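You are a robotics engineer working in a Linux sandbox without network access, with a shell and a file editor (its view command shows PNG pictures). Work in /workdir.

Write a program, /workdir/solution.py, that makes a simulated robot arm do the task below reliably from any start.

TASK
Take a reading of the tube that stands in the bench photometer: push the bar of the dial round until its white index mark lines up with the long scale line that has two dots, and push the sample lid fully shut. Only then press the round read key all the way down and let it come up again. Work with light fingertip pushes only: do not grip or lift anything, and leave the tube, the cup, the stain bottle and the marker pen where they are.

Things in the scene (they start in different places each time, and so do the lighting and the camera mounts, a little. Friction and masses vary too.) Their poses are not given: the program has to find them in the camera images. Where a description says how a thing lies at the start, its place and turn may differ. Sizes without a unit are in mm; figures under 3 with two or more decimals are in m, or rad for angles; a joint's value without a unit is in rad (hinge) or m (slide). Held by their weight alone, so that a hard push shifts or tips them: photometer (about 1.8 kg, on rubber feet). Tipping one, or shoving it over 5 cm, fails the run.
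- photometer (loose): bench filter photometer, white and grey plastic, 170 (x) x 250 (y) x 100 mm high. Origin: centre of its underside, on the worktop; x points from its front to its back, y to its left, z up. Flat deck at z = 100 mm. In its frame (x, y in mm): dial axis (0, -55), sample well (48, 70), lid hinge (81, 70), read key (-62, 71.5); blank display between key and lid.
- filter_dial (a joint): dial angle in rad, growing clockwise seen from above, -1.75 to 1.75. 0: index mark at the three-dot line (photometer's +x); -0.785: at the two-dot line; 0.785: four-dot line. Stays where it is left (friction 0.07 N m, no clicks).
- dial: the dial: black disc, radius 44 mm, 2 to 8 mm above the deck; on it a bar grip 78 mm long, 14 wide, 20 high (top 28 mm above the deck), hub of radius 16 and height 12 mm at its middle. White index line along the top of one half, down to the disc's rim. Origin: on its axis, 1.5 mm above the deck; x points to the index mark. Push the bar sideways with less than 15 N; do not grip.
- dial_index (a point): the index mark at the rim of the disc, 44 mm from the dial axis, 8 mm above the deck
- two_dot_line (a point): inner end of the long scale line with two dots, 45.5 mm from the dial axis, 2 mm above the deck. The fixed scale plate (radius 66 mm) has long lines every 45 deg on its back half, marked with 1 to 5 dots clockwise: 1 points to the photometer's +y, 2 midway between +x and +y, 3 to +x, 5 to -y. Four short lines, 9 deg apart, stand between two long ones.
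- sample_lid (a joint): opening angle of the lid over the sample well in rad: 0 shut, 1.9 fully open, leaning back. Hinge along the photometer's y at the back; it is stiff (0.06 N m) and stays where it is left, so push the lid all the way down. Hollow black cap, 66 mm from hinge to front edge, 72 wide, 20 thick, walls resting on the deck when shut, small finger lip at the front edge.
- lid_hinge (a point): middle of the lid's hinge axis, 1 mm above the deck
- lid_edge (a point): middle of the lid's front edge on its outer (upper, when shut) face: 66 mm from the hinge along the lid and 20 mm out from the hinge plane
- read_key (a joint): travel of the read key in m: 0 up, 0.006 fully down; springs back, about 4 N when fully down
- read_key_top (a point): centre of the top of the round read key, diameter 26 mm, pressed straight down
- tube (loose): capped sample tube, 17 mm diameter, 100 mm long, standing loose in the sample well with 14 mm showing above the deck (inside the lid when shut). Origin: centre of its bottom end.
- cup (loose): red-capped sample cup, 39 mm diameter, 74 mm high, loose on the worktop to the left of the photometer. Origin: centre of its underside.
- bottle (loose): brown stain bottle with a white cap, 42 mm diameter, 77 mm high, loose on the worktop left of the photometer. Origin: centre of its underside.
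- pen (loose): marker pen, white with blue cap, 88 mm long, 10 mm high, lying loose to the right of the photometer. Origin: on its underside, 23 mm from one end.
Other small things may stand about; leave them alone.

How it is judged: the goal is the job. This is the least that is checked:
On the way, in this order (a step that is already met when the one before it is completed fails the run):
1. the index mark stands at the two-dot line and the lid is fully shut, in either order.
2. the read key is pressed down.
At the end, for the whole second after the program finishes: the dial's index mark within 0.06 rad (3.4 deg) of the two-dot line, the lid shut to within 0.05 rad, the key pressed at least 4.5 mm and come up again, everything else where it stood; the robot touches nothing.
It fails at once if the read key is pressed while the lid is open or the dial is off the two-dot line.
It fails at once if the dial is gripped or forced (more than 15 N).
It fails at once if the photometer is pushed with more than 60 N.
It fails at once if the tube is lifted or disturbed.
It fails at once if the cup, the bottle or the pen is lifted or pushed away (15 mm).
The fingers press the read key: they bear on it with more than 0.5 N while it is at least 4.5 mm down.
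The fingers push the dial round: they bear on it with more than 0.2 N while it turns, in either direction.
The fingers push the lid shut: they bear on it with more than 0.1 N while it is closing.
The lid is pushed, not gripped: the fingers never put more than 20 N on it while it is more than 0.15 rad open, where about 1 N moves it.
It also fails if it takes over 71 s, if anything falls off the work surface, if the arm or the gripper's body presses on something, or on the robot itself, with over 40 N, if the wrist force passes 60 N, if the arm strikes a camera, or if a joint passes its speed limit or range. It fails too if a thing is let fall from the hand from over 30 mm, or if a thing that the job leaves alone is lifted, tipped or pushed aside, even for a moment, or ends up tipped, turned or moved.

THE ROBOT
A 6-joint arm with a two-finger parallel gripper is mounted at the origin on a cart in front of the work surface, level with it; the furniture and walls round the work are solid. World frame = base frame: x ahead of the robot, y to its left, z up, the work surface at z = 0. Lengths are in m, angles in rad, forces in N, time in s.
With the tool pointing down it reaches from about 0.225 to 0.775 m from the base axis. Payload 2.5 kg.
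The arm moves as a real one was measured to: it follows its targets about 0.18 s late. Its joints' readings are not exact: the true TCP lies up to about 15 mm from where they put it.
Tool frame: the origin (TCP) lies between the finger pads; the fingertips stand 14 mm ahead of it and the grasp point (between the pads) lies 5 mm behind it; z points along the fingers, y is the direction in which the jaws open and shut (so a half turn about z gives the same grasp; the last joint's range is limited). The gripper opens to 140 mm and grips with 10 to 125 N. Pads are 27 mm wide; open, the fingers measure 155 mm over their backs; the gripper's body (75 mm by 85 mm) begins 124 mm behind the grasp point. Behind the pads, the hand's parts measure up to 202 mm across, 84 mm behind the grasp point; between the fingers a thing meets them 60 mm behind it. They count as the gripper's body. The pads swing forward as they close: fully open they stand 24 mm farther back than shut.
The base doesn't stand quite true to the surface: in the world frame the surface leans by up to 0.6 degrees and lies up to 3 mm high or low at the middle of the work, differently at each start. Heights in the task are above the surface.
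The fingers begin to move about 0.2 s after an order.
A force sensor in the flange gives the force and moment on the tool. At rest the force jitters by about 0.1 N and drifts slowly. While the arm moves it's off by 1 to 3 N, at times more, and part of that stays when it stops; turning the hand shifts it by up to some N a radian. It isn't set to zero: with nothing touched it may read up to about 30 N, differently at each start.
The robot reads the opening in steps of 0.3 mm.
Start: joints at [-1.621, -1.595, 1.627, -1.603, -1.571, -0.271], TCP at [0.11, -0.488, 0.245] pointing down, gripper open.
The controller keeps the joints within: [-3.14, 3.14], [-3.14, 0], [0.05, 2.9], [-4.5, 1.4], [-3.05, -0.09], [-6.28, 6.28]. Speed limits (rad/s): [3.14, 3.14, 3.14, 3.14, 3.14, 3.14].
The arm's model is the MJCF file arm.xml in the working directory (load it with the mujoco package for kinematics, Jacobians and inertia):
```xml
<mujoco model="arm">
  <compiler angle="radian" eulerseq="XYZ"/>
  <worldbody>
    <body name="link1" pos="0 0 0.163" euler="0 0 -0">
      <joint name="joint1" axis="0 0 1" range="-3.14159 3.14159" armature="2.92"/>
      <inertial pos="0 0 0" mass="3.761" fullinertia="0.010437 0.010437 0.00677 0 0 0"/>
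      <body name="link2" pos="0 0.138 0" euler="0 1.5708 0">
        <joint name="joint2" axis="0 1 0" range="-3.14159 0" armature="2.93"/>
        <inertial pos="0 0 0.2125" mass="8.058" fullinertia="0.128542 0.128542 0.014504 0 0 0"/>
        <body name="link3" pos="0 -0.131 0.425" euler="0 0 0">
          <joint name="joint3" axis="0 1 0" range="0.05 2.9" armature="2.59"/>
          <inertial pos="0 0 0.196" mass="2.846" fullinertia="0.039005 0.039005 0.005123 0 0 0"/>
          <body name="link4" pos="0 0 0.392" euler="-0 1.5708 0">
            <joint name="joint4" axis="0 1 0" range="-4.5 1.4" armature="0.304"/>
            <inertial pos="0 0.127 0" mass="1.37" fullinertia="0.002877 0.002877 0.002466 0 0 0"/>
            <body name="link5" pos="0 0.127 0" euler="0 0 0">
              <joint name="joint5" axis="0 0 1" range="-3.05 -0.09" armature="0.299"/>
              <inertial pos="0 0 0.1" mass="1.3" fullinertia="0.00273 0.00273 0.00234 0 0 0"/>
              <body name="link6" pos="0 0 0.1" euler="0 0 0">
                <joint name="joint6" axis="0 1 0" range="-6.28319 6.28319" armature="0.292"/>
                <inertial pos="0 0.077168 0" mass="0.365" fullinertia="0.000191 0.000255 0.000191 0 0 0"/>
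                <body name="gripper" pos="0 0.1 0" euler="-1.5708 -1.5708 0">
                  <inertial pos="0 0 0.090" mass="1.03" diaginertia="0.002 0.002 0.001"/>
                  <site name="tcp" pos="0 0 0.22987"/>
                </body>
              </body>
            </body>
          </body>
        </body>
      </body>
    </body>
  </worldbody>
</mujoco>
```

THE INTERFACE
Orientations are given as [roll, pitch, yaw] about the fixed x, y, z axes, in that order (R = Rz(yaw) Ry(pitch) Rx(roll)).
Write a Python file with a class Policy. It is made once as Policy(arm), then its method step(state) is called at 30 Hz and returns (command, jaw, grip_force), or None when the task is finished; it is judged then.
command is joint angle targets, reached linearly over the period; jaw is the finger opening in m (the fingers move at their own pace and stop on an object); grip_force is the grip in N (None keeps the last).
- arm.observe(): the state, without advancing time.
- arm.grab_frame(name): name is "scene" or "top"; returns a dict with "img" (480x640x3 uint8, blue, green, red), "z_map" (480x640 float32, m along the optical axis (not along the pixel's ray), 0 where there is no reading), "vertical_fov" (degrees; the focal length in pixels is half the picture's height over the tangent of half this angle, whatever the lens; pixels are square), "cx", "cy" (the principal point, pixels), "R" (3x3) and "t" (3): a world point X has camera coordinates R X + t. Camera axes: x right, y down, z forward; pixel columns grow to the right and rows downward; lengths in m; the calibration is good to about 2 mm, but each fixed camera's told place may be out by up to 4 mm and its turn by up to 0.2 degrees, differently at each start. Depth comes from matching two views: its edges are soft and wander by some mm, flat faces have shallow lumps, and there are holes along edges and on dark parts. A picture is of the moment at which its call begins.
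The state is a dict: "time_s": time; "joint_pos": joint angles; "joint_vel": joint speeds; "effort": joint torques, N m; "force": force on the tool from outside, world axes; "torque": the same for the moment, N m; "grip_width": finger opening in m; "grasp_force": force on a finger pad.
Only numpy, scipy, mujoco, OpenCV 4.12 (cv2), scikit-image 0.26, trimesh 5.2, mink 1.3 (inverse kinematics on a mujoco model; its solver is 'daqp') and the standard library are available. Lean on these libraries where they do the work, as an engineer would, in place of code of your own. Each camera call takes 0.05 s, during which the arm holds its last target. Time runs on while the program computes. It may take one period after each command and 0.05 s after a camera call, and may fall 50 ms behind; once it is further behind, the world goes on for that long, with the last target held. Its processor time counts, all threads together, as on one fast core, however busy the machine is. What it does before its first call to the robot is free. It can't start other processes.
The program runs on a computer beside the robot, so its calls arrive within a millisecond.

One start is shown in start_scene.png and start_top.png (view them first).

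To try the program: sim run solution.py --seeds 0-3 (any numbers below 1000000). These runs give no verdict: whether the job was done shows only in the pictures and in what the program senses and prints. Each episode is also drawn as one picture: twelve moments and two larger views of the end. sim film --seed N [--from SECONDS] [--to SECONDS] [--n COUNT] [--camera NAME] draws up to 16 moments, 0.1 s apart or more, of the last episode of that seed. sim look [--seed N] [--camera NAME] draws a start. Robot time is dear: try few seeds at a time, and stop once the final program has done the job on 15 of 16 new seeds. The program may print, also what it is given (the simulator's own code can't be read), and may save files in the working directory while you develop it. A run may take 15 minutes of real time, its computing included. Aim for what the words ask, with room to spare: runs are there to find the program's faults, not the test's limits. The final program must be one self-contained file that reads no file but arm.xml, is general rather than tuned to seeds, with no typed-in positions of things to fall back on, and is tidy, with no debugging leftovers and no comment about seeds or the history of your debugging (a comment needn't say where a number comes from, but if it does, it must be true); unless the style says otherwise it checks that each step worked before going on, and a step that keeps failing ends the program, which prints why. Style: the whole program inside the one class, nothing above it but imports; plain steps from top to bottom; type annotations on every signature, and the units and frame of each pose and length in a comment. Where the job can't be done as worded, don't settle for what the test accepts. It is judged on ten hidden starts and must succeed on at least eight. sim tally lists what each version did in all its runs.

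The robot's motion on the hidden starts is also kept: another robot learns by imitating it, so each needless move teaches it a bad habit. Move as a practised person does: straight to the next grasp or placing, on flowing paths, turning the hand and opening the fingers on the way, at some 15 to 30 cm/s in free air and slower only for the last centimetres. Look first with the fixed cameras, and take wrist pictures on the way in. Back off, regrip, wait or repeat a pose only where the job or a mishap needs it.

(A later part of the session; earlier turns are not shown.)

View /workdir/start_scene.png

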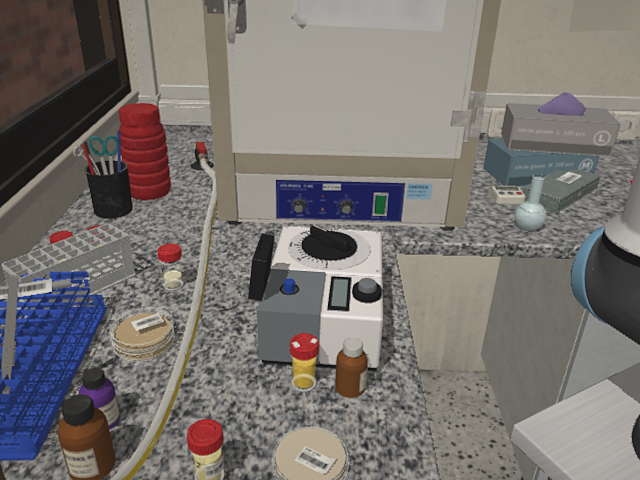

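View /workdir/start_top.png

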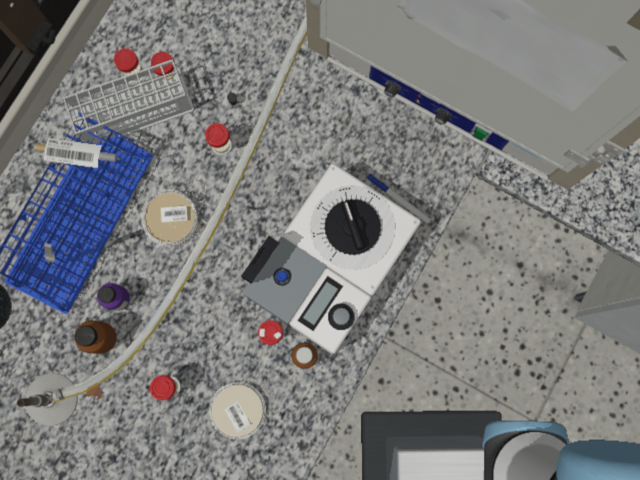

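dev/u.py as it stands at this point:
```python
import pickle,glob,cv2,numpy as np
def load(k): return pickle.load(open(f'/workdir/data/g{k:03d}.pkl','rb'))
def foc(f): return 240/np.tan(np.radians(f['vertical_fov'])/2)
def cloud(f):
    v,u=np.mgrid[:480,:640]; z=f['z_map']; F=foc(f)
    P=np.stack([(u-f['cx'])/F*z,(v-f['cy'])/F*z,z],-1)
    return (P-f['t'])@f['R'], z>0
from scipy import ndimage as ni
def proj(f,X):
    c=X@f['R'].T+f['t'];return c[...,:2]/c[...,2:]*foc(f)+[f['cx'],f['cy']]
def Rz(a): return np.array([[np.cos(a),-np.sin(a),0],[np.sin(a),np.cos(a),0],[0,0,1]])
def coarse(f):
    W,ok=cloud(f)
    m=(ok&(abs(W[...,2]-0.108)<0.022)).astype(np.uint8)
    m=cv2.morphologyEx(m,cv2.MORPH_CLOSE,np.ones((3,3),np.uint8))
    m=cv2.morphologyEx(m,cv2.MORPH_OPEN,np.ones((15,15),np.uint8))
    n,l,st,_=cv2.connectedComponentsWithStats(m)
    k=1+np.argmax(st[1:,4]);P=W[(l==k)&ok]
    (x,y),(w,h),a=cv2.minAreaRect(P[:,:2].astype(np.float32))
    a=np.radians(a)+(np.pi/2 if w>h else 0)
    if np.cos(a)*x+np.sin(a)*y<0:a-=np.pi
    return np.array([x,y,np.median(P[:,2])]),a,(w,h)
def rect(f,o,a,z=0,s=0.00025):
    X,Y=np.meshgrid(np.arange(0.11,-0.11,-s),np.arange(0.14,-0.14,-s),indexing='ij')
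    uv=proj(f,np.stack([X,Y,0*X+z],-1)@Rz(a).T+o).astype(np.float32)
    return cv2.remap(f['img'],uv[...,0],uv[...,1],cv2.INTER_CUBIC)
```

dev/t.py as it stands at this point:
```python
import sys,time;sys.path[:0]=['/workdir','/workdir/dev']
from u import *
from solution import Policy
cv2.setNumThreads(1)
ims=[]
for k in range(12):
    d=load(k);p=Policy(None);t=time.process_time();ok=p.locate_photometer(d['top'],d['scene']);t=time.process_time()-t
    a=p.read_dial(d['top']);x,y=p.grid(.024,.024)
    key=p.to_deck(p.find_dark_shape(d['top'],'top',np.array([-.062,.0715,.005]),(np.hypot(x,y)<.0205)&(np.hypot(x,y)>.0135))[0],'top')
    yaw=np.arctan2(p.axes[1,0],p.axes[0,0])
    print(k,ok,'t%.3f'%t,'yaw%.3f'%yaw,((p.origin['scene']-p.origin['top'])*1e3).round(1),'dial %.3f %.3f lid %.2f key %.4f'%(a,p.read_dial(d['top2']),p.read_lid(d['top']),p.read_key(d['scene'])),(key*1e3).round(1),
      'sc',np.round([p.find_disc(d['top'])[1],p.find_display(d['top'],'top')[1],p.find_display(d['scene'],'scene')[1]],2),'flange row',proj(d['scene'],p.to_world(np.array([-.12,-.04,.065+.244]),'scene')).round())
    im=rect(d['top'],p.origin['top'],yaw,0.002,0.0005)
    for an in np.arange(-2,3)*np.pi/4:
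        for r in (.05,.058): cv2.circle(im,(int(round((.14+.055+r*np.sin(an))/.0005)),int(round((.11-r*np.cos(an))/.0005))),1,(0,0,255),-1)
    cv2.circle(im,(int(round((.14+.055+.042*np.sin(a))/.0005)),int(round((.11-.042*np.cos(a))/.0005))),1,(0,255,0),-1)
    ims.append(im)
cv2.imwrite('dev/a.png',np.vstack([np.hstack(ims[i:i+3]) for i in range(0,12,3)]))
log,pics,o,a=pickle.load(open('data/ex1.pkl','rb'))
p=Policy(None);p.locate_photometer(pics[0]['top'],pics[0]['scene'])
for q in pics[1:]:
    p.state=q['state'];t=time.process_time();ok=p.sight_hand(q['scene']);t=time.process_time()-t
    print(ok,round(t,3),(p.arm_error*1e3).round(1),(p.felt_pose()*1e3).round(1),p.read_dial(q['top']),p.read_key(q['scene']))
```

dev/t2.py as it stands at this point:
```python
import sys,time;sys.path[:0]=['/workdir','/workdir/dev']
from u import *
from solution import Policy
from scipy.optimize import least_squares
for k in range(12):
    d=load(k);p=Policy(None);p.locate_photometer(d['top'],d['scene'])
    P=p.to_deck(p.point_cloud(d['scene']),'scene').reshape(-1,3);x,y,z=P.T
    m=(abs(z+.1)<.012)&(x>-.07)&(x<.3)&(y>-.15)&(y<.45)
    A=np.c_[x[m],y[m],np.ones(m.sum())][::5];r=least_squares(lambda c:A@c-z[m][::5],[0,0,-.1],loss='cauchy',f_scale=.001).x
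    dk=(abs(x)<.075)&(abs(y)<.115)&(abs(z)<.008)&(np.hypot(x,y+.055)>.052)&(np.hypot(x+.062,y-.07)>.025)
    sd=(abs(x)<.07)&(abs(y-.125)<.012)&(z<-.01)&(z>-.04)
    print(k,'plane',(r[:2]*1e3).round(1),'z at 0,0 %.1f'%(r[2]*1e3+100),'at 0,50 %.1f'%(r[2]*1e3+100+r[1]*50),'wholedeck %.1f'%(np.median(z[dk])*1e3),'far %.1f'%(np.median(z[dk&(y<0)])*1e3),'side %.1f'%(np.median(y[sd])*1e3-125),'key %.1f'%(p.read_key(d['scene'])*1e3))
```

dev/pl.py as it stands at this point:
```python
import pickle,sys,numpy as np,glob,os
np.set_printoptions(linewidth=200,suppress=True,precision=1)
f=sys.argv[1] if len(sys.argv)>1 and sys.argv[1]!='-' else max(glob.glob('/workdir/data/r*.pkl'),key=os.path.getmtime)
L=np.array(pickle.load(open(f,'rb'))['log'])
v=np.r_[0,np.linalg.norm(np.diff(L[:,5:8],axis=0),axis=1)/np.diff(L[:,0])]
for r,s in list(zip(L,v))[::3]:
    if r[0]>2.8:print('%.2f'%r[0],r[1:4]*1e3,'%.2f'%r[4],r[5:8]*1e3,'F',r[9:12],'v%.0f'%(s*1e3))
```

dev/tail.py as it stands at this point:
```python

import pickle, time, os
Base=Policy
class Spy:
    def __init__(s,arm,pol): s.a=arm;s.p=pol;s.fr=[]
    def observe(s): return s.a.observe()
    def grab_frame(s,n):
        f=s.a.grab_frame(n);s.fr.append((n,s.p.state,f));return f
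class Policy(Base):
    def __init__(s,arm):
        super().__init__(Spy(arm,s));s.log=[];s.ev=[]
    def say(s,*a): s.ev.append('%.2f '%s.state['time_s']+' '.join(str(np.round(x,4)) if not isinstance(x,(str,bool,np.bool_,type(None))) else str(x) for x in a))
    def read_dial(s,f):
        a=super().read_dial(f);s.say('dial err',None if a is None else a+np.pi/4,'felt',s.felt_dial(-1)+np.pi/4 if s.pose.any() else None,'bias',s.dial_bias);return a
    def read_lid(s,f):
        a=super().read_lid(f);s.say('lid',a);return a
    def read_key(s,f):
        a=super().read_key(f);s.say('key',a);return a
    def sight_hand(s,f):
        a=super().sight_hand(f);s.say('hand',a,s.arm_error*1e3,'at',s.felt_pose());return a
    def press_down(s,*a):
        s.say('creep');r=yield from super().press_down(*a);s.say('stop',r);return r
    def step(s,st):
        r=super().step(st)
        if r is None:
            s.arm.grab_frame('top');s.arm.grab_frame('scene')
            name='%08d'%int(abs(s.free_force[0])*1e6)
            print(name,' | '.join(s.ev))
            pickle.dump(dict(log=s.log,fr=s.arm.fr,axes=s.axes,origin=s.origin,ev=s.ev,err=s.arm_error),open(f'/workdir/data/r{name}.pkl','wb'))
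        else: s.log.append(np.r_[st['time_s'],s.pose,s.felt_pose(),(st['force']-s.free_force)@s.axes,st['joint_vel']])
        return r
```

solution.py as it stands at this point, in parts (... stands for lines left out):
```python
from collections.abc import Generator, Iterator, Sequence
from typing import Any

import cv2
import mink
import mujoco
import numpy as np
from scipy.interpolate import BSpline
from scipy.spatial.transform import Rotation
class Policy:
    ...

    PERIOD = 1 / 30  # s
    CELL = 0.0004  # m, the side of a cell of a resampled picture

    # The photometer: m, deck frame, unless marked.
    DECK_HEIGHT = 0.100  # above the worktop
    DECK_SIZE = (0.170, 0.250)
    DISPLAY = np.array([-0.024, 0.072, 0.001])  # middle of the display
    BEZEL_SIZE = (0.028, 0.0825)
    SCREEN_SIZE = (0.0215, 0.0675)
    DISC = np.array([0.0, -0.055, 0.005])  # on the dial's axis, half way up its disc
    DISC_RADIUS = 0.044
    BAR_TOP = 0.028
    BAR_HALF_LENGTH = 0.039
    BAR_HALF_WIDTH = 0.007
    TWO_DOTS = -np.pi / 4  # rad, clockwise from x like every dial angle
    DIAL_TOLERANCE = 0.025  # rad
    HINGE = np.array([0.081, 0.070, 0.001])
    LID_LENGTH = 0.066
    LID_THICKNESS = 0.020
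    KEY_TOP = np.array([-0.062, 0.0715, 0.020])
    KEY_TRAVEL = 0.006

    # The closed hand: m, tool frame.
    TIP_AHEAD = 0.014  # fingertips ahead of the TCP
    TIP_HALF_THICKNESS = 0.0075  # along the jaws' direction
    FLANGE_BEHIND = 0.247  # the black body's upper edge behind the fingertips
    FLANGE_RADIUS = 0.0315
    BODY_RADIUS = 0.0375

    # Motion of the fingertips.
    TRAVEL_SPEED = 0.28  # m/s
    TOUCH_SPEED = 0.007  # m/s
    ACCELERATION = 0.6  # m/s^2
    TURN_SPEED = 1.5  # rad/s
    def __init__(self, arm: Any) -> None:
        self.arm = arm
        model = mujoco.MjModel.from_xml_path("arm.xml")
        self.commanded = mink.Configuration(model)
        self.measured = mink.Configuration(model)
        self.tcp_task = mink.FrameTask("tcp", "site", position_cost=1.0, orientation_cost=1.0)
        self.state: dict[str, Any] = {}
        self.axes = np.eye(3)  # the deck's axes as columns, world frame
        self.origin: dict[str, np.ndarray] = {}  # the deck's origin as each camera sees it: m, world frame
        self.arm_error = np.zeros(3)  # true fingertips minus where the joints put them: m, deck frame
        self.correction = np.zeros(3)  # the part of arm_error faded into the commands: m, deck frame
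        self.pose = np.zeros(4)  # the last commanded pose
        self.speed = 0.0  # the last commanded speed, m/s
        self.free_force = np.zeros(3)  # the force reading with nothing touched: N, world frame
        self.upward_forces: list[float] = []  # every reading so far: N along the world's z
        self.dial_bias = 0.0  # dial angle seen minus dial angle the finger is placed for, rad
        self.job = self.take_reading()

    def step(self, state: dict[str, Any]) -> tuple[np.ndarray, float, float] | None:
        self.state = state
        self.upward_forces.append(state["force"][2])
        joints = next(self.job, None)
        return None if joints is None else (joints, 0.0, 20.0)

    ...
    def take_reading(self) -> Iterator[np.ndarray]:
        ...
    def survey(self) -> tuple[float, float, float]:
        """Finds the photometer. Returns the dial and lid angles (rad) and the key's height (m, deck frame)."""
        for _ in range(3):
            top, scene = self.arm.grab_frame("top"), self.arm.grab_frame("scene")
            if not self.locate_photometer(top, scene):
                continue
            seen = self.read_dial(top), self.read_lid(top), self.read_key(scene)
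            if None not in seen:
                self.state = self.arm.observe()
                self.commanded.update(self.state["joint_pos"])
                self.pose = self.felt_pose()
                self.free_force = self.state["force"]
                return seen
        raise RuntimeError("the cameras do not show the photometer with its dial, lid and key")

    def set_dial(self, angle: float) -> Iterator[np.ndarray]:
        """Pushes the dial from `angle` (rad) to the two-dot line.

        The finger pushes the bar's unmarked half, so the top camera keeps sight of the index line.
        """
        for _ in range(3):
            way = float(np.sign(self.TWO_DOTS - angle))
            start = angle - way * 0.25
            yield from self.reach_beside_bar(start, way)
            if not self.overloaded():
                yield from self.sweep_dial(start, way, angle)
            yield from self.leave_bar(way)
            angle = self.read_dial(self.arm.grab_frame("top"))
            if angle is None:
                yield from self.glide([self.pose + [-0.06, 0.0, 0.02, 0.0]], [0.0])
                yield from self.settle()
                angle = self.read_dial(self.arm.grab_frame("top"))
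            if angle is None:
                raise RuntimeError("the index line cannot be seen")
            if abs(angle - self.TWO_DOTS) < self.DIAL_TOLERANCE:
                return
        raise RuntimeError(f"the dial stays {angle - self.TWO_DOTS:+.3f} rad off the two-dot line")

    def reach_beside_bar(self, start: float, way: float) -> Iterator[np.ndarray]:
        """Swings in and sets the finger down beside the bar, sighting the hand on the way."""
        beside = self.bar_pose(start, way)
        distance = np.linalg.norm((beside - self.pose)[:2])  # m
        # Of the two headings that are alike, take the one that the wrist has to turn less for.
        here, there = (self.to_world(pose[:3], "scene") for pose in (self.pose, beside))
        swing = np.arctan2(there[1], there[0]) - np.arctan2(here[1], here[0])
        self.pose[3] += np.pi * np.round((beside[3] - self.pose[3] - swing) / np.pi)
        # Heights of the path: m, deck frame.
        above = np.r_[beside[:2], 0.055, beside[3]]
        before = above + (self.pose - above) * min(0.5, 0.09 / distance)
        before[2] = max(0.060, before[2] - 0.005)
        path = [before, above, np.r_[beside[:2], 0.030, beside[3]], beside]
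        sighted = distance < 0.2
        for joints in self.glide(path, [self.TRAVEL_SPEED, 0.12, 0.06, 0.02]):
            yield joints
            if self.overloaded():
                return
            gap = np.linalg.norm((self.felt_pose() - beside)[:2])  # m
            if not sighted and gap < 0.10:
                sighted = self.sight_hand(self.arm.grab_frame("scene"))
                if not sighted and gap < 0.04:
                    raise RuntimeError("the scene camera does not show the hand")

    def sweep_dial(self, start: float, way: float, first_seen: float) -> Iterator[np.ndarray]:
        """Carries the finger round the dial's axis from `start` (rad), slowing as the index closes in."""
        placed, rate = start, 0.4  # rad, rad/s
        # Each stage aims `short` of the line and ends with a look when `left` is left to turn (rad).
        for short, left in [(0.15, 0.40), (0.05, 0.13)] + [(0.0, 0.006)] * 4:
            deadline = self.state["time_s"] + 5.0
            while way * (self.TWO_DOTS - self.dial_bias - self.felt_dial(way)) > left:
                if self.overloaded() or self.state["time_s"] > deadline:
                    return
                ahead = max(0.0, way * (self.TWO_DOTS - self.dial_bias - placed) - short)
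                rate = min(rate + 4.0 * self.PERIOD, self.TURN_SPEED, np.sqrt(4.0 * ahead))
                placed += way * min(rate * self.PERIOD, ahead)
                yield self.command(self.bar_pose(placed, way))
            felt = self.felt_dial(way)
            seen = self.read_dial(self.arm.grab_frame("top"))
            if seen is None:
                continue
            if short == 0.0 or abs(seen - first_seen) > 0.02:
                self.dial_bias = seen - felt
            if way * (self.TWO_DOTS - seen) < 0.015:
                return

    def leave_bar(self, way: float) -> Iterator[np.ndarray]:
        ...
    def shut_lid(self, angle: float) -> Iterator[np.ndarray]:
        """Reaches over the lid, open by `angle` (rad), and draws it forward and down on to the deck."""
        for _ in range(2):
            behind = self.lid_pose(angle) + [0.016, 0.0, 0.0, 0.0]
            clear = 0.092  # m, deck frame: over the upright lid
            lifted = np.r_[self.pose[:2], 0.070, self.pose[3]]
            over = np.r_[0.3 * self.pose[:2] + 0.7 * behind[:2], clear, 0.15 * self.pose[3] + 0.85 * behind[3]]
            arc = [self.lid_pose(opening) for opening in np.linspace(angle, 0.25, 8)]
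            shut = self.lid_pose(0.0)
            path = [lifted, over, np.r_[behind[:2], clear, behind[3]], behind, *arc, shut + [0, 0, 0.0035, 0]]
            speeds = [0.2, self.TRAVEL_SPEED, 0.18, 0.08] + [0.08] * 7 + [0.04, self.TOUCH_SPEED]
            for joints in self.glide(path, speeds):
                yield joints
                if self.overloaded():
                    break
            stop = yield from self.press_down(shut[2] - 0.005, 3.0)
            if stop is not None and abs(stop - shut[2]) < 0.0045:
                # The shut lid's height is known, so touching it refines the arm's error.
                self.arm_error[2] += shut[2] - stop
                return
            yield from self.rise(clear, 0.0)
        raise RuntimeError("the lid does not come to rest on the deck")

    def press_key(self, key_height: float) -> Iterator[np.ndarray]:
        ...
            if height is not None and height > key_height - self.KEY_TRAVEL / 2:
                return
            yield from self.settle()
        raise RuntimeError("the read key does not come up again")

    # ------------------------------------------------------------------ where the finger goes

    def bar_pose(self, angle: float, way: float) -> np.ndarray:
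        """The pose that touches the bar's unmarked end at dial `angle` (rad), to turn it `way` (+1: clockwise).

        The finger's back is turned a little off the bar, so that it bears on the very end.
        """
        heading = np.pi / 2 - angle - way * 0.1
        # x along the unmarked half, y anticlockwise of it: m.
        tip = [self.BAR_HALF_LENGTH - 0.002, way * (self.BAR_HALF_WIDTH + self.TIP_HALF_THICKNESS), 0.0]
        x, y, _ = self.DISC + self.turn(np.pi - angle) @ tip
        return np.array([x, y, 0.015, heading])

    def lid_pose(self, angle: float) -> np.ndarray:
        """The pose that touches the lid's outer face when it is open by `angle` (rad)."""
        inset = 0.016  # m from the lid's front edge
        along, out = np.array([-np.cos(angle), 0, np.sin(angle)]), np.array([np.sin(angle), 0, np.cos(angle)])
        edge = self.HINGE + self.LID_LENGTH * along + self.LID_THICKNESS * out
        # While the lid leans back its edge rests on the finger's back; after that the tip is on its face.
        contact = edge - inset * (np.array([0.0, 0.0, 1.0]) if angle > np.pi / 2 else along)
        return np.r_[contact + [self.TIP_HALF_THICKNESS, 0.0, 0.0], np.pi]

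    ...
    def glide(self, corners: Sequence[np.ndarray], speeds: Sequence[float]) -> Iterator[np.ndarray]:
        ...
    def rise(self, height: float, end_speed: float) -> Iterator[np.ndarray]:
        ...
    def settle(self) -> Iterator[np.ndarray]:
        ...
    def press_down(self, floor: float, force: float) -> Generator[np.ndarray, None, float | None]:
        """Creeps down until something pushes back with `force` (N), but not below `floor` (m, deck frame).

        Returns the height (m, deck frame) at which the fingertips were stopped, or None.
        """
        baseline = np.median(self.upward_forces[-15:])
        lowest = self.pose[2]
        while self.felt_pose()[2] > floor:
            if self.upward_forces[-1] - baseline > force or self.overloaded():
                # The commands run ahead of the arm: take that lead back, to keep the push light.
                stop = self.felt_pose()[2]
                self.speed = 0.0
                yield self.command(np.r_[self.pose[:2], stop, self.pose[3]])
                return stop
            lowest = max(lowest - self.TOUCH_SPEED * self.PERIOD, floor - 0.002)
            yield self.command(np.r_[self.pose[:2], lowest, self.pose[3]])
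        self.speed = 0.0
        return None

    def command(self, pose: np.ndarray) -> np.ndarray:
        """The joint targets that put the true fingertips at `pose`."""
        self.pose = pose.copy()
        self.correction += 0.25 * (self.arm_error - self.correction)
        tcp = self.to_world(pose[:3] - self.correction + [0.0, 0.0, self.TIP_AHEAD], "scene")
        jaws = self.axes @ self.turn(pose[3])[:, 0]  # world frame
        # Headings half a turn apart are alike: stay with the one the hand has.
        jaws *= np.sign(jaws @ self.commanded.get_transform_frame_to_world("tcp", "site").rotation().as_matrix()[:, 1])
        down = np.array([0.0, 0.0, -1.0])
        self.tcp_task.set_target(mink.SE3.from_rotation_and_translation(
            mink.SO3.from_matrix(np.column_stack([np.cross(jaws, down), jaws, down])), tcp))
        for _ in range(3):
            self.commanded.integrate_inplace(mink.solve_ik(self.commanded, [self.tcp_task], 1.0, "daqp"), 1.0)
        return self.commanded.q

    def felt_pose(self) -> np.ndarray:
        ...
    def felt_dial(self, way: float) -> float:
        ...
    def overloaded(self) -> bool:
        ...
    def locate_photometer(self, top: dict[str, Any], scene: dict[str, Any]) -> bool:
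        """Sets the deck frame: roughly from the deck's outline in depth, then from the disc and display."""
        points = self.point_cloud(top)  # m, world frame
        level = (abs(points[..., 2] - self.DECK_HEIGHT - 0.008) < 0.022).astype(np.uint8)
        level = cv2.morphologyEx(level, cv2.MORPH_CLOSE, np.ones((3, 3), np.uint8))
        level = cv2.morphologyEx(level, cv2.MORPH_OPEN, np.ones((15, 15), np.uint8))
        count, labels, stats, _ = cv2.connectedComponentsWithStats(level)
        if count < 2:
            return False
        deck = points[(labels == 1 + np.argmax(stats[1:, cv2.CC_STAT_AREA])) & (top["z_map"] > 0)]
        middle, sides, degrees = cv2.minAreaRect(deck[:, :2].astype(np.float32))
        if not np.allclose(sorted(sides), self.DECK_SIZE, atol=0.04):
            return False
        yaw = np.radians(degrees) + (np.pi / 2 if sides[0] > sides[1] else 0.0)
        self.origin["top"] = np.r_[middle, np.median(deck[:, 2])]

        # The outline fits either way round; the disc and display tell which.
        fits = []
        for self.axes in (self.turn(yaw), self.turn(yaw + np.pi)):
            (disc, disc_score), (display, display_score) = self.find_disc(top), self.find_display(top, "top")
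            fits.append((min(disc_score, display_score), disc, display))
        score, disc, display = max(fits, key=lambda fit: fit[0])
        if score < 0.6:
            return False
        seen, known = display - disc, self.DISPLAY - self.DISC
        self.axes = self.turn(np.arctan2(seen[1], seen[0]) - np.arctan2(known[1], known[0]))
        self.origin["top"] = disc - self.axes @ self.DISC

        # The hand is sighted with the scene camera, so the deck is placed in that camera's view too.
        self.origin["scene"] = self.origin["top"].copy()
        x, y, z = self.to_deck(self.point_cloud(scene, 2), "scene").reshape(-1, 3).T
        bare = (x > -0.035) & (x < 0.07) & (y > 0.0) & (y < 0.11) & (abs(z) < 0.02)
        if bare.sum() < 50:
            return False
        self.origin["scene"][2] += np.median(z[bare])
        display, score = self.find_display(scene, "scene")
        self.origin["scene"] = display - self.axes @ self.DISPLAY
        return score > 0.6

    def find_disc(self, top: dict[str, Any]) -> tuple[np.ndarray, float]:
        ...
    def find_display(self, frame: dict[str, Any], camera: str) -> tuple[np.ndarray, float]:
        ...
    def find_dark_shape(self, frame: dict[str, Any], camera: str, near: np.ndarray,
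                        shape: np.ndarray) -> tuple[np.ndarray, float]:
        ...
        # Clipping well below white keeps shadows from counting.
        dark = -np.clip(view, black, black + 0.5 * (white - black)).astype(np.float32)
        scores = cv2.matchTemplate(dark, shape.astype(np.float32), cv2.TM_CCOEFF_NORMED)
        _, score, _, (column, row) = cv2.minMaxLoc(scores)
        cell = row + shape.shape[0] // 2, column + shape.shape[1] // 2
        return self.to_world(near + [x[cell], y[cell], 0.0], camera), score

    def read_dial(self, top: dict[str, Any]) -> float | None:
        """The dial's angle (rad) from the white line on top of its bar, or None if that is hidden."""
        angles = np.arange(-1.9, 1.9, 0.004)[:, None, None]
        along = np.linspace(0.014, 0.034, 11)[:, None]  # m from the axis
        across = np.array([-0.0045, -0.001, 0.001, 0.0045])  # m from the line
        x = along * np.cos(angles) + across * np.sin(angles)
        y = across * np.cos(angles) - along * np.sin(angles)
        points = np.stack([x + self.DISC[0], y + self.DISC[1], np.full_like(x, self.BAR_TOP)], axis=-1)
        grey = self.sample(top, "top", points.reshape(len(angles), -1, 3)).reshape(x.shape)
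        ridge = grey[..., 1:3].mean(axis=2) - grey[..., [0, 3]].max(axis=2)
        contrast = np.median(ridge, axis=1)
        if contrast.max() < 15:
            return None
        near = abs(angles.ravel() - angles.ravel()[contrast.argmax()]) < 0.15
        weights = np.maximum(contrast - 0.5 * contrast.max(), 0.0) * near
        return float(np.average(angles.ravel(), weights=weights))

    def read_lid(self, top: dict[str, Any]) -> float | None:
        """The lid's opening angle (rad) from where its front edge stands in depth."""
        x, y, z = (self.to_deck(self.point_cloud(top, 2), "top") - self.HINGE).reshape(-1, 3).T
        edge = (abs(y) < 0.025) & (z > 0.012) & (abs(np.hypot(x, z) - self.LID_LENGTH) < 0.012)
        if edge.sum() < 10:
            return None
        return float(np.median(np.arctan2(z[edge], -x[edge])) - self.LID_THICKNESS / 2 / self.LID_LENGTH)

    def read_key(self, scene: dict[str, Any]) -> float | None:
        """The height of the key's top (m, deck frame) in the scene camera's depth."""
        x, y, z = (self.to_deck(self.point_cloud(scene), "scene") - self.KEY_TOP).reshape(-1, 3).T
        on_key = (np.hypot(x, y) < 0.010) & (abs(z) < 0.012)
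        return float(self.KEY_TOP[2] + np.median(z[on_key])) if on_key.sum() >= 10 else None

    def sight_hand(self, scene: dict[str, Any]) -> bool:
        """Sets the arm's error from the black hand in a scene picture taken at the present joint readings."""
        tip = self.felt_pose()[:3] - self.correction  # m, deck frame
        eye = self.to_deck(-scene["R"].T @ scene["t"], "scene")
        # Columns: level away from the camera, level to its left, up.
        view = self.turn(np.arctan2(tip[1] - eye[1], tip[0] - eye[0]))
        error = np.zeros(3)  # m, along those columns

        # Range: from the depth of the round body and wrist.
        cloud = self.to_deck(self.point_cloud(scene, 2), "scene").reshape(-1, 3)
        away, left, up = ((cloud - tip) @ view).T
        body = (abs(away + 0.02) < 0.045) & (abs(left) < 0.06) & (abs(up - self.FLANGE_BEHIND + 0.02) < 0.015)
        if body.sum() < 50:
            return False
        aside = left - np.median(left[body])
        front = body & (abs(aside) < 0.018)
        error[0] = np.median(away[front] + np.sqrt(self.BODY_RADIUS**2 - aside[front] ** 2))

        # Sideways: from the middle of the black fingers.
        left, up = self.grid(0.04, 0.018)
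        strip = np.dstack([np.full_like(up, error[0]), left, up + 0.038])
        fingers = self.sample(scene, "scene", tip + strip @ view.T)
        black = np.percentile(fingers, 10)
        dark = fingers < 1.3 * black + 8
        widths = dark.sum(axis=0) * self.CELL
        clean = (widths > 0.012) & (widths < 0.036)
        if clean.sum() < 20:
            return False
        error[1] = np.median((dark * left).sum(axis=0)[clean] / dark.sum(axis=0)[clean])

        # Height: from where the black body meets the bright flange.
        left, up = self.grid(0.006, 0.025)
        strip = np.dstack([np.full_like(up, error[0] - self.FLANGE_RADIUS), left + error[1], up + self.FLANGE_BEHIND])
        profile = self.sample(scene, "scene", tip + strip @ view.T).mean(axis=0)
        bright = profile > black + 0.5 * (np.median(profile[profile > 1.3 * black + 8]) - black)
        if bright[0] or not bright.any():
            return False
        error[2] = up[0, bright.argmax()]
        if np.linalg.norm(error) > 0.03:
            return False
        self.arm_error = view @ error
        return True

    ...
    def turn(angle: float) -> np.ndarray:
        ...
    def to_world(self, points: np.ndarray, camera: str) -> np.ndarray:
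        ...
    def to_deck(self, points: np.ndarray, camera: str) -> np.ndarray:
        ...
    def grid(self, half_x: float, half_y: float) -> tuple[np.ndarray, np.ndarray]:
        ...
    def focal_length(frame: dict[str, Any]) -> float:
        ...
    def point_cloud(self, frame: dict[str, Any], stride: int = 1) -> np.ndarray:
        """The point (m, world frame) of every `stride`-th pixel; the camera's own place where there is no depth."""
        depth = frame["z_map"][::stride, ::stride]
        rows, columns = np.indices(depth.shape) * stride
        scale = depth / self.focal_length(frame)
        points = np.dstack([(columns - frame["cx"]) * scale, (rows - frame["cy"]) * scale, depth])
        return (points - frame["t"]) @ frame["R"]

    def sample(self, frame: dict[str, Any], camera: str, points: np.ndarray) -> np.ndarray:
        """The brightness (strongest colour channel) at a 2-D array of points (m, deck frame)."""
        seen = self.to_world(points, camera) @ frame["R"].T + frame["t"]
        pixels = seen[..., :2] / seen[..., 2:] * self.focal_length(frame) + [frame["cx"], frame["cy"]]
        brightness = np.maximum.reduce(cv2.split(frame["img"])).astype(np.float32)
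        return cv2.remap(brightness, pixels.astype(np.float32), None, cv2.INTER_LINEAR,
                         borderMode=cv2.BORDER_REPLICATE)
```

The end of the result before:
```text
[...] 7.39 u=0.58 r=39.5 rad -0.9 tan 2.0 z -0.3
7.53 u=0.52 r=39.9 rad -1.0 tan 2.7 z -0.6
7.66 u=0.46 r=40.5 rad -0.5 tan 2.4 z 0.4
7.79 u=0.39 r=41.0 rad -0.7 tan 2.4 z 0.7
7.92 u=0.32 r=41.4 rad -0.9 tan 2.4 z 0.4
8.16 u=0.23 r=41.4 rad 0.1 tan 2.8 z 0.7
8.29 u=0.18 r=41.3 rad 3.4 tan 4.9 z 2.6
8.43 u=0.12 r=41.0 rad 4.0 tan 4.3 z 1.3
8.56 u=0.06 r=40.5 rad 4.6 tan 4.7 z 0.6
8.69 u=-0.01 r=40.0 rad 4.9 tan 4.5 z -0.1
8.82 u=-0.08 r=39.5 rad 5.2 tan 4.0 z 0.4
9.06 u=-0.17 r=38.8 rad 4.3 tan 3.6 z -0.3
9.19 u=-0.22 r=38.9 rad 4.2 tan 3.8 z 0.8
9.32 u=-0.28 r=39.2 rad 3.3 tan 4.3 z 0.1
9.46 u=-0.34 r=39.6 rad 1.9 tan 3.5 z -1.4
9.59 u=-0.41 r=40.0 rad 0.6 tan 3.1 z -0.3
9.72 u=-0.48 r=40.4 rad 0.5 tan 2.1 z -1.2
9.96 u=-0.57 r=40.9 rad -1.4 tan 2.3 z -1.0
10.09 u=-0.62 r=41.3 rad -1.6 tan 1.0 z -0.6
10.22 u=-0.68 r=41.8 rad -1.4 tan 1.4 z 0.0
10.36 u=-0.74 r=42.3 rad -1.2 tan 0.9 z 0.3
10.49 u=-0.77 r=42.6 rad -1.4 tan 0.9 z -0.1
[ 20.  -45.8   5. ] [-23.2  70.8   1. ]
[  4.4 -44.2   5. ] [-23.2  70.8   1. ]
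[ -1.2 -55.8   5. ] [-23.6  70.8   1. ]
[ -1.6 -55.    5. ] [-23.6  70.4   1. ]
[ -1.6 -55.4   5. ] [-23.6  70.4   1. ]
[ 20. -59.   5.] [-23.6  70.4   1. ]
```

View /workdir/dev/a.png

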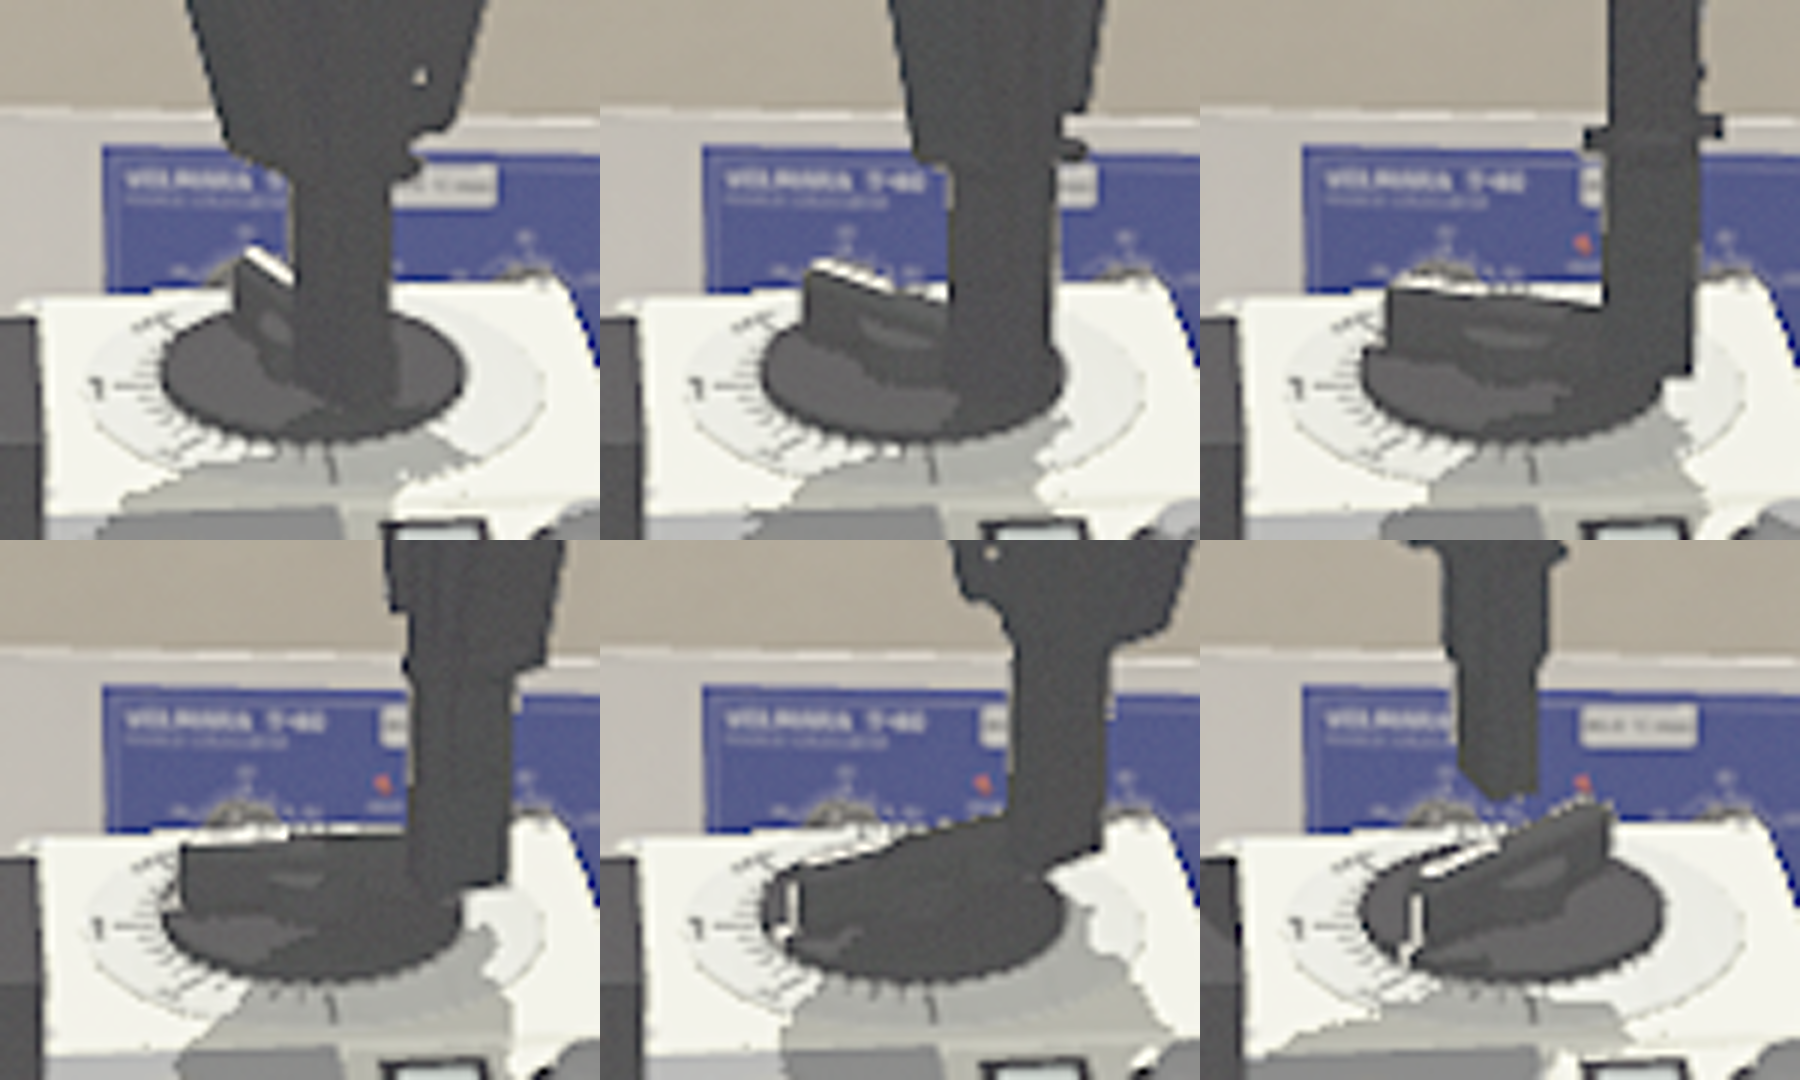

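```bash
cd /workdir; python - <<'E'
import re
s=open('solution.py').read()
def rep(a,b):
    global s
    assert s.count(a)==1,(a,s.count(a)); s=s.replace(a,b)
def method(name,new):
    global s
    m=re.search(r'    def %s\(.*?(?=\n\n    (def |@|# ---)|\Z)'%name,s,re.S); s=s[:m.start()]+new.strip('\n')+s[m.end():]
rep("[-0.024, 0.072, 0.001]","[-0.024, 0.0715, 0.001]")
rep("0.0715, 0.020]","0.0715, 0.021]")
rep("FLANGE_BEHIND = 0.247","FLANGE_BEHIND = 0.246")
rep("    BAR_TOP =","    SCALE = np.array([0.0, -0.055, 0.002])  # on the dial's axis, in the plane of the scale lines\n    BAR_TOP =")
rep("    BAR_HALF_LENGTH = 0.039\n","")
rep("""        self.free_force = np.zeros(3)  # the force reading with nothing touched: N, world frame
        self.upward_forces: list[float] = []  # every reading so far: N along the world's z
""","""        self.forces: deque[np.ndarray] = deque(maxlen=30)  # the last second's readings: N, world frame
""")
rep("from collections.abc","from collections import deque\nfrom collections.abc")
rep("""self.upward_forces.append(state["force"][2])""","""self.forces.append(state["force"])""")
rep("""                self.free_force = self.state["force"]\n""","")
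rep("""        self.arm = arm
""","""        cv2.setNumThreads(1)
        self.arm = arm
""")
method('set_dial','''
    def set_dial(self, angle: float) -> Iterator[np.ndarray]:
        """Pushes the dial from `angle` (rad) to the two-dot line.

        The finger pushes the bar's unmarked half, so the top camera keeps sight of the index line.
        """
        for _ in range(3):
            way = float(np.sign(self.TWO_DOTS - angle))  # +1: clockwise
            start = angle - way * 0.25  # rad, clear of the bar
            if (yield from self.reach_beside_bar(start, way)):
                yield from self.sweep_dial(start, way, angle)
            yield from self.leave_bar(way)
            angle = self.read_dial(self.arm.grab_frame("top"))
            if angle is None:
                # The arm hides the line: move it out of the camera's way.
                yield from self.glide([np.r_[self.DISC[:2] - [0.09, 0.0], 0.06, self.pose[3]]], [0.0])
                yield from self.settle()
                angle = self.read_dial(self.arm.grab_frame("top"))
            if angle is None:
                raise RuntimeError("the index line cannot be seen")
            if abs(angle - self.TWO_DOTS) < self.DIAL_TOLERANCE:
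                return
        raise RuntimeError(f"the dial stays {angle - self.TWO_DOTS:+.3f} rad off the two-dot line")
''')
method('reach_beside_bar','''
    def reach_beside_bar(self, start: float, way: float) -> Generator[np.ndarray, None, bool]:
        """Swings in, sighting the hand on the way, and sets the finger down at dial angle `start` (rad).

        Returns whether it got there without meeting anything.
        """
        beside = self.bar_pose(start, way)
        # Of the two headings that are alike, take the one that the wrist has to turn less for.
        here, there = (self.to_world(pose[:3], "scene") for pose in (self.pose, beside))
        swing = np.arctan2(there[1], there[0]) - np.arctan2(here[1], here[0])
        self.pose[3] += np.pi * np.round((beside[3] - self.pose[3] - swing) / np.pi)
        above = np.r_[beside[:2], 0.055, beside[3]]
        before = above + (self.pose - above) * min(0.5, 0.09 / np.linalg.norm((beside - self.pose)[:2]))
        before[2] = 0.060
        path = [before, above, np.r_[beside[:2], 0.030, beside[3]], beside]
        for joints in self.glide(path, [self.TRAVEL_SPEED, 0.12, 0.06, 0.025]):
            yield joints
            if self.blocked():
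                yield self.halt()
                if not self.hand_sighted:
                    raise RuntimeError("the hand met something on its way to the photometer")
                return False
            gap = np.linalg.norm((self.felt_pose() - beside)[:2])  # m
            if not self.hand_sighted and gap < 0.10:
                self.hand_sighted = self.sight_hand(self.arm.grab_frame("scene"))
                if not self.hand_sighted and gap < 0.04:
                    raise RuntimeError("the scene camera does not show the hand")
        return True
''')
rep("""        self.correction = np.zeros(3)""","""        self.hand_sighted = False
        self.correction = np.zeros(3)""")
rep("""                if self.overloaded() or self.state["time_s"] > deadline:
                    return""","""                if self.blocked() or self.state["time_s"] > deadline:
                    yield self.halt()
                    return""")
rep("""                if self.overloaded():
                    break
            stop = yield from self.press_down(shut[2] - 0.005, 3.0)
            if stop is not None and abs(stop - shut[2]) < 0.0045:
                # The shut lid's height is known, so touching it refines the arm's error.
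                self.arm_error[2] += shut[2] - stop
                return
""","""                if self.blocked():
                    break
            stop = yield from self.press_down(shut[2] - 0.006, 3.5)
            if stop is not None and abs(stop - shut[2]) < 0.006:
                # The shut lid's height is known, so touching it refines the arm's error.
                self.arm_error[2] += shut[2] - stop
                return
""")
rep("[0.016, 0.0, 0.0, 0.0]","[0.016, 0.0, -0.004, 0.0]")
method('bar_pose','''
    def bar_pose(self, angle: float, way: float) -> np.ndarray:
        """The pose that touches the bar's unmarked end at dial `angle` (rad), to turn it `way` (+1: clockwise).

        The finger lies almost flat on the bar and spirals outwards as the dial turns: rubbing
        outwards helps the bar round, while rubbing inwards would wedge it and drag the photometer.
        """
        radius = 0.045 - 0.0045 * way * (self.TWO_DOTS - angle)  # m
        aside = way * (self.BAR_HALF_WIDTH + self.TIP_HALF_THICKNESS)  # m, anticlockwise of the bar
        x, y, _ = self.DISC + self.turn(np.pi - angle) @ [radius, aside, 0.0]
        return np.array([x, y, 0.016, np.pi / 2 - angle - way * 0.03])
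''')
rep("inset = 0.016  # m from the lid's front edge","inset = 0.012 + 0.005 * angle  # m from the front edge; shrinks so that the finger rubs outwards")
rep("np.median(self.upward_forces[-15:])","np.median(self.forces, axis=0)[2]")
rep("""            if self.upward_forces[-1] - baseline > force or self.overloaded():
                # The commands run ahead of the arm: take that lead back, to keep the push light.
                stop = self.felt_pose()[2]
                self.speed = 0.0
                yield self.command(np.r_[self.pose[:2], stop, self.pose[3]])
                return stop
""","""            if self.forces[-1][2] - baseline > force or self.blocked():
                yield self.halt()
                return self.pose[2]
""")
rep("""    def command(self""",'''    def halt(self) -> np.ndarray:
        """The joint targets that stop the arm where it is, taking back the lead that the commands have."""
        self.speed = 0.0
        return self.command(self.felt_pose())

    def command(self''')
method('overloaded','''
    def blocked(self) -> bool:
        """Whether the force has just risen by more than any push of this job needs."""
        return bool(np.linalg.norm(self.forces[-1] - np.median(self.forces, axis=0)) > 9.0)
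''')
# vision
rep("""        points = self.point_cloud(top)  # m, world frame""","""        points = self.point_cloud(top, np.s_[:, :])  # m, world frame""")
rep("""        self.origin["top"] = disc - self.axes @ self.DISC
""","""        self.origin["top"] = disc - self.axes @ self.DISC
""")
rep("""self.to_deck(self.point_cloud(scene, 2), "scene").reshape(-1, 3).T
        bare = (x > -0.035) & (x < 0.07) & (y > 0.0) & (y < 0.11) & (abs(z) < 0.02)""","""self.points_near(scene, "scene", np.zeros(3), 0.12).T
        bare = (abs(x) < 0.07) & (abs(y) < 0.11) & (abs(z) < 0.015) & (np.hypot(x, y - self.DISC[1]) > 0.055)""")
rep("""(self.to_deck(self.point_cloud(top, 2), "top") - self.HINGE).reshape(-1, 3).T""","""self.points_near(top, "top", self.HINGE, 0.09).T""")
rep("""(self.to_deck(self.point_cloud(scene), "scene") - self.KEY_TOP).reshape(-1, 3).T""","""self.points_near(scene, "scene", self.KEY_TOP, 0.02).T""")
rep("""        cloud = self.to_deck(self.point_cloud(scene, 2), "scene").reshape(-1, 3)
        away, left, up = ((cloud - tip) @ view).T
        body = (abs(away + 0.02) < 0.045) & (abs(left) < 0.06) & (abs(up - self.FLANGE_BEHIND + 0.02) < 0.015)
""","""        away, left, up = (self.points_near(scene, "scene", tip + [0.0, 0.0, 0.225], 0.06) @ view).T
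        body = (abs(away + 0.02) < 0.045) & (abs(up) < 0.015)
""")
rep('''    def read_dial(self, top: dict[str, Any]) -> float | None:
        """The dial's angle (rad) from the white line on top of its bar, or None if that is hidden."""
''','''    def find_scale(self, top: dict[str, Any]) -> np.ndarray:
        """The point (m, deck frame) that the dial's scale lines radiate from."""
        x, y = self.grid(0.068, 0.068)
        view = self.sample(top, "top", self.SCALE + np.dstack([x, y, 0 * x]))
        thin_and_dark = cv2.morphologyEx(view, cv2.MORPH_BLACKHAT, np.ones((9, 9), np.uint8))
        # The lines from the one-dot to the three-dot line, which the arm leaves in view; every fifth is long.
        x, y = self.grid(0.058, 0.058)
        lines = np.zeros(x.shape, np.float32)
        for number, angle in enumerate(np.linspace(0.0, np.pi / 2, 11)):
            along, across = x * np.cos(angle) + y * np.sin(angle), y * np.cos(angle) - x * np.sin(angle)
            lines += (along > 0.047) & (along < (0.051 if number % 5 else 0.056)) & (abs(across) < 0.0007)
        scores = cv2.matchTemplate(thin_and_dark, lines, cv2.TM_CCORR)
        x, y = self.grid(0.010, 0.010)
        best = np.unravel_index(scores.argmax(), scores.shape)
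        weights = np.maximum(scores - 0.85 * scores[best], 0.0) * (np.hypot(x - x[best], y - y[best]) < 0.002)
        return self.SCALE + [np.average(x, weights=weights), np.average(y, weights=weights), 0.0]

    def read_dial(self, top: dict[str, Any]) -> float | None:
        """The dial's angle (rad) from the white line on its bar and the scale, or None if the line is hidden."""
        axis = self.find_scale(top)
''')
rep("x + self.DISC[0], y + self.DISC[1], np.full","x + axis[0], y + axis[1], np.full")
rep("angles = np.arange(-1.9, 1.9, 0.004)","angles = np.arange(-1.9, 1.9, 0.008)")
method('point_cloud','''
    def project(self, frame: dict[str, Any], camera: str, points: np.ndarray) -> np.ndarray:
        """The pixels (column, row) of points (m, deck frame)."""
        seen = self.to_world(points, camera) @ frame["R"].T + frame["t"]
        return seen[..., :2] / seen[..., 2:] * self.focal_length(frame) + [frame["cx"], frame["cy"]]

    def point_cloud(self, frame: dict[str, Any], window: tuple[slice, slice]) -> np.ndarray:
        """The point (m, world frame) of each pixel in `window`; the camera's own place where there is no depth."""
        depth = frame["z_map"][window]
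        rows, columns = (index[window] for index in np.indices(frame["z_map"].shape))
        scale = depth / self.focal_length(frame)
        points = np.dstack([(columns - frame["cx"]) * scale, (rows - frame["cy"]) * scale, depth])
        return (points - frame["t"]) @ frame["R"]

    def points_near(self, frame: dict[str, Any], camera: str, middle: np.ndarray, reach: float) -> np.ndarray:
        """The depth points seen within about `reach` (m) of `middle`, relative to it (m, deck frame)."""
        pixels = self.project(frame, camera, middle + reach * np.vstack([np.eye(3), -np.eye(3)]))
        (left, upper), (right, lower) = np.maximum([pixels.min(axis=0), pixels.max(axis=0)], 0).astype(int)
        points = self.point_cloud(frame, np.s_[upper:lower, left:right])
        return (self.to_deck(points, camera) - middle).reshape(-1, 3)
''')
method('sample','''
    def sample(self, frame: dict[str, Any], camera: str, points: np.ndarray) -> np.ndarray:
        """The brightness (strongest colour channel) at a 2-D array of points (m, deck frame)."""
        brightness = np.maximum.reduce(cv2.split(frame["img"])).astype(np.float32)
        pixels = self.project(frame, camera, points).astype(np.float32)
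        return cv2.remap(brightness, pixels, None, cv2.INTER_LINEAR, borderMode=cv2.BORDER_REPLICATE)
''')
open('solution.py','w').write(s.rstrip('\n')+'\n')
E
sed -i "s/s.free_force\[0\]/s.f0[0]/; s/s.free_force/s.f0/; s/^        r=super().step(st)/        if not hasattr(s,'f0'): s.f0=st['force']\n&/" dev/tail.py
cat > dev/t3.py <<'E'
import sys,time;sys.path[:0]=['/workdir','/workdir/dev']
from u import *
from solution import Policy
np.set_printoptions(suppress=True,precision=1)
for k in range(12):
    d=load(k);p=Policy(None);t=time.process_time();ok=p.locate_photometer(d['top'],d['scene']);t=time.process_time()-t
    t1=time.process_time();a=p.read_dial(d['top']);t1=time.process_time()-t1
    print(k,ok,'%.3f %.3f'%(t,t1),'scale',(p.find_scale(d['top'])-p.SCALE)*1e3,'disp',p.to_deck(p.find_display(d['top'],'top')[0],'top')*1e3,'dial %.3f lid %.2f key %.4f'%(a,p.read_lid(d['top']),p.read_key(d['scene'])))
for f in sorted(glob.glob('data/r*.pkl'),key=__import__('os').path.getmtime):
    d=pickle.load(open(f,'rb'));p=Policy(None);p.axes=d['axes'];p.origin=d['origin'];print(f)
    print('  ',*['(%.1f,%.1f) %s'%(*(p.find_scale(fr)-p.SCALE)[:2]*1e3,(lambda a:a and '%.3f'%(a+np.pi/4))(p.read_dial(fr))) for n,s,fr in d['fr'] if n=='top'])
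E
python dev/t3.py
```

```text
0 True 0.423 0.040 scale [-0.2  0.1  0. ] disp [-24.   71.1   1. ] dial 0.032 lid 1.46 key 0.0189
1 True 0.141 0.040 scale [-0.4 -0.4  0. ] disp [-24.   71.5   1. ] dial -0.017 lid 1.83 key 0.0200
2 True 0.145 0.039 scale [-0.3 -0.6  0. ] disp [-23.6  70.7   1. ] dial 1.130 lid 1.56 key 0.0210
3 True 0.145 0.039 scale [0.4 0.2 0. ] disp [-24.   71.1   1. ] dial 0.506 lid 1.63 key 0.0177
4 True 0.190 0.055 scale [-0.2 -0.2  0. ] disp [-24.   71.5   1. ] dial 1.050 lid 1.84 key 0.0198
5 True 0.167 0.038 scale [-0.1 -0.4  0. ] disp [-24.   71.1   1. ] dial 0.836 lid 1.54 key 0.0183
6 True 0.155 0.045 scale [-0.2 -0.3  0. ] disp [-24.   70.7   1. ] dial 0.935 lid 1.46 key 0.0203
7 True 0.247 0.043 scale [-0.2 -0.2  0. ] disp [-24.   71.1   1. ] dial 0.310 lid 1.43 key 0.0197
8 True 0.289 0.038 scale [-0.3 -0.2  0. ] disp [-24.   71.5   1. ] dial 1.351 lid 1.45 key 0.0197
9 True 0.313 0.054 scale [-0.1 -0.5  0. ] disp [-24.   71.1   1. ] dial 0.409 lid 1.76 key 0.0215
10 True 1.650 0.047 scale [-0.2 -0.4  0. ] disp [-23.6  70.7   1. ] dial 0.341 lid 1.75 key 0.0197
11 True 0.233 0.045 scale [ 0.5 -0.1  0. ] disp [-23.6  71.1   1. ] dial 1.450 lid 1.47 key 0.0201
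data/r06668205.pkl
   (-0.3,-0.4) 0.768 (-0.2,-0.4) 0.470 (-0.2,-0.4) 0.082 (-0.2,-0.4) -0.006 (-0.3,-0.5) -0.011 (-0.3,-0.5) -0.013
data/r07533688.pkl
   (-0.1,0.1) 0.816 (-0.1,0.1) 0.816 (-0.1,0.1) 0.816 (-0.1,0.1) 0.816 (-0.1,0.1) 0.816
data/r02225731.pkl
   (-0.3,-0.7) 1.916 (-0.3,-0.7) 1.138 (-0.3,-0.7) 0.539 (-0.3,-0.7) 0.445 (-0.5,-0.6) 0.089 (-0.3,-0.7) -0.010 (-0.5,-0.5) -0.005 (-0.3,-0.7) -0.014
data/r00923495.pkl
   (0.4,0.2) 1.293 (0.6,-0.0) 0.822 (0.7,-0.0) 0.615 (1.5,0.1) 0.241 (1.5,0.1) 0.241 (1.5,0.2) 0.073 (1.5,0.1) -0.046 (1.4,0.1) -0.051 (1.5,0.2) None
data/r03487412.pkl
   (-0.1,-0.4) 1.622 (-0.2,-0.4) 0.558 (-0.2,-0.4) 0.488 (-0.1,-0.4) 0.101 (-0.1,-0.4) -0.014 (-0.2,-0.4) -0.019 (-0.0,-0.3) None
data/r07566589.pkl
   (-0.2,-0.3) 1.721 (-0.2,-0.4) 0.710 (-0.2,-0.3) 0.458 (-0.2,-0.4) 0.315 (-0.2,-0.4) 0.315 (-0.2,-0.3) 0.116 (-0.2,-0.4) -0.004 (-0.2,-0.3) -0.003
data/r16967640.pkl
   (-0.1,-0.2) 1.836 (0.6,-0.4) 0.582 (3.4,0.1) 0.189 (5.5,0.9) -0.009 (6.5,1.4) -0.094 (7.2,1.8) -0.141 (7.6,2.1) -0.163 (7.5,2.1) -0.162 (7.5,2.1) -0.162 (7.5,2.1) -0.162 (7.6,2.0) -0.219 (7.5,2.0) -0.219 (7.5,2.0) -0.215
data/r01842837.pkl
   (-0.3,-0.7) 1.916 (0.8,-0.7) None (-0.6,-0.6) None (-0.4,-0.6) 1.203 (-0.3,-0.7) 0.803 (-0.3,-0.6) 0.374 (0.2,-0.4) None
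```

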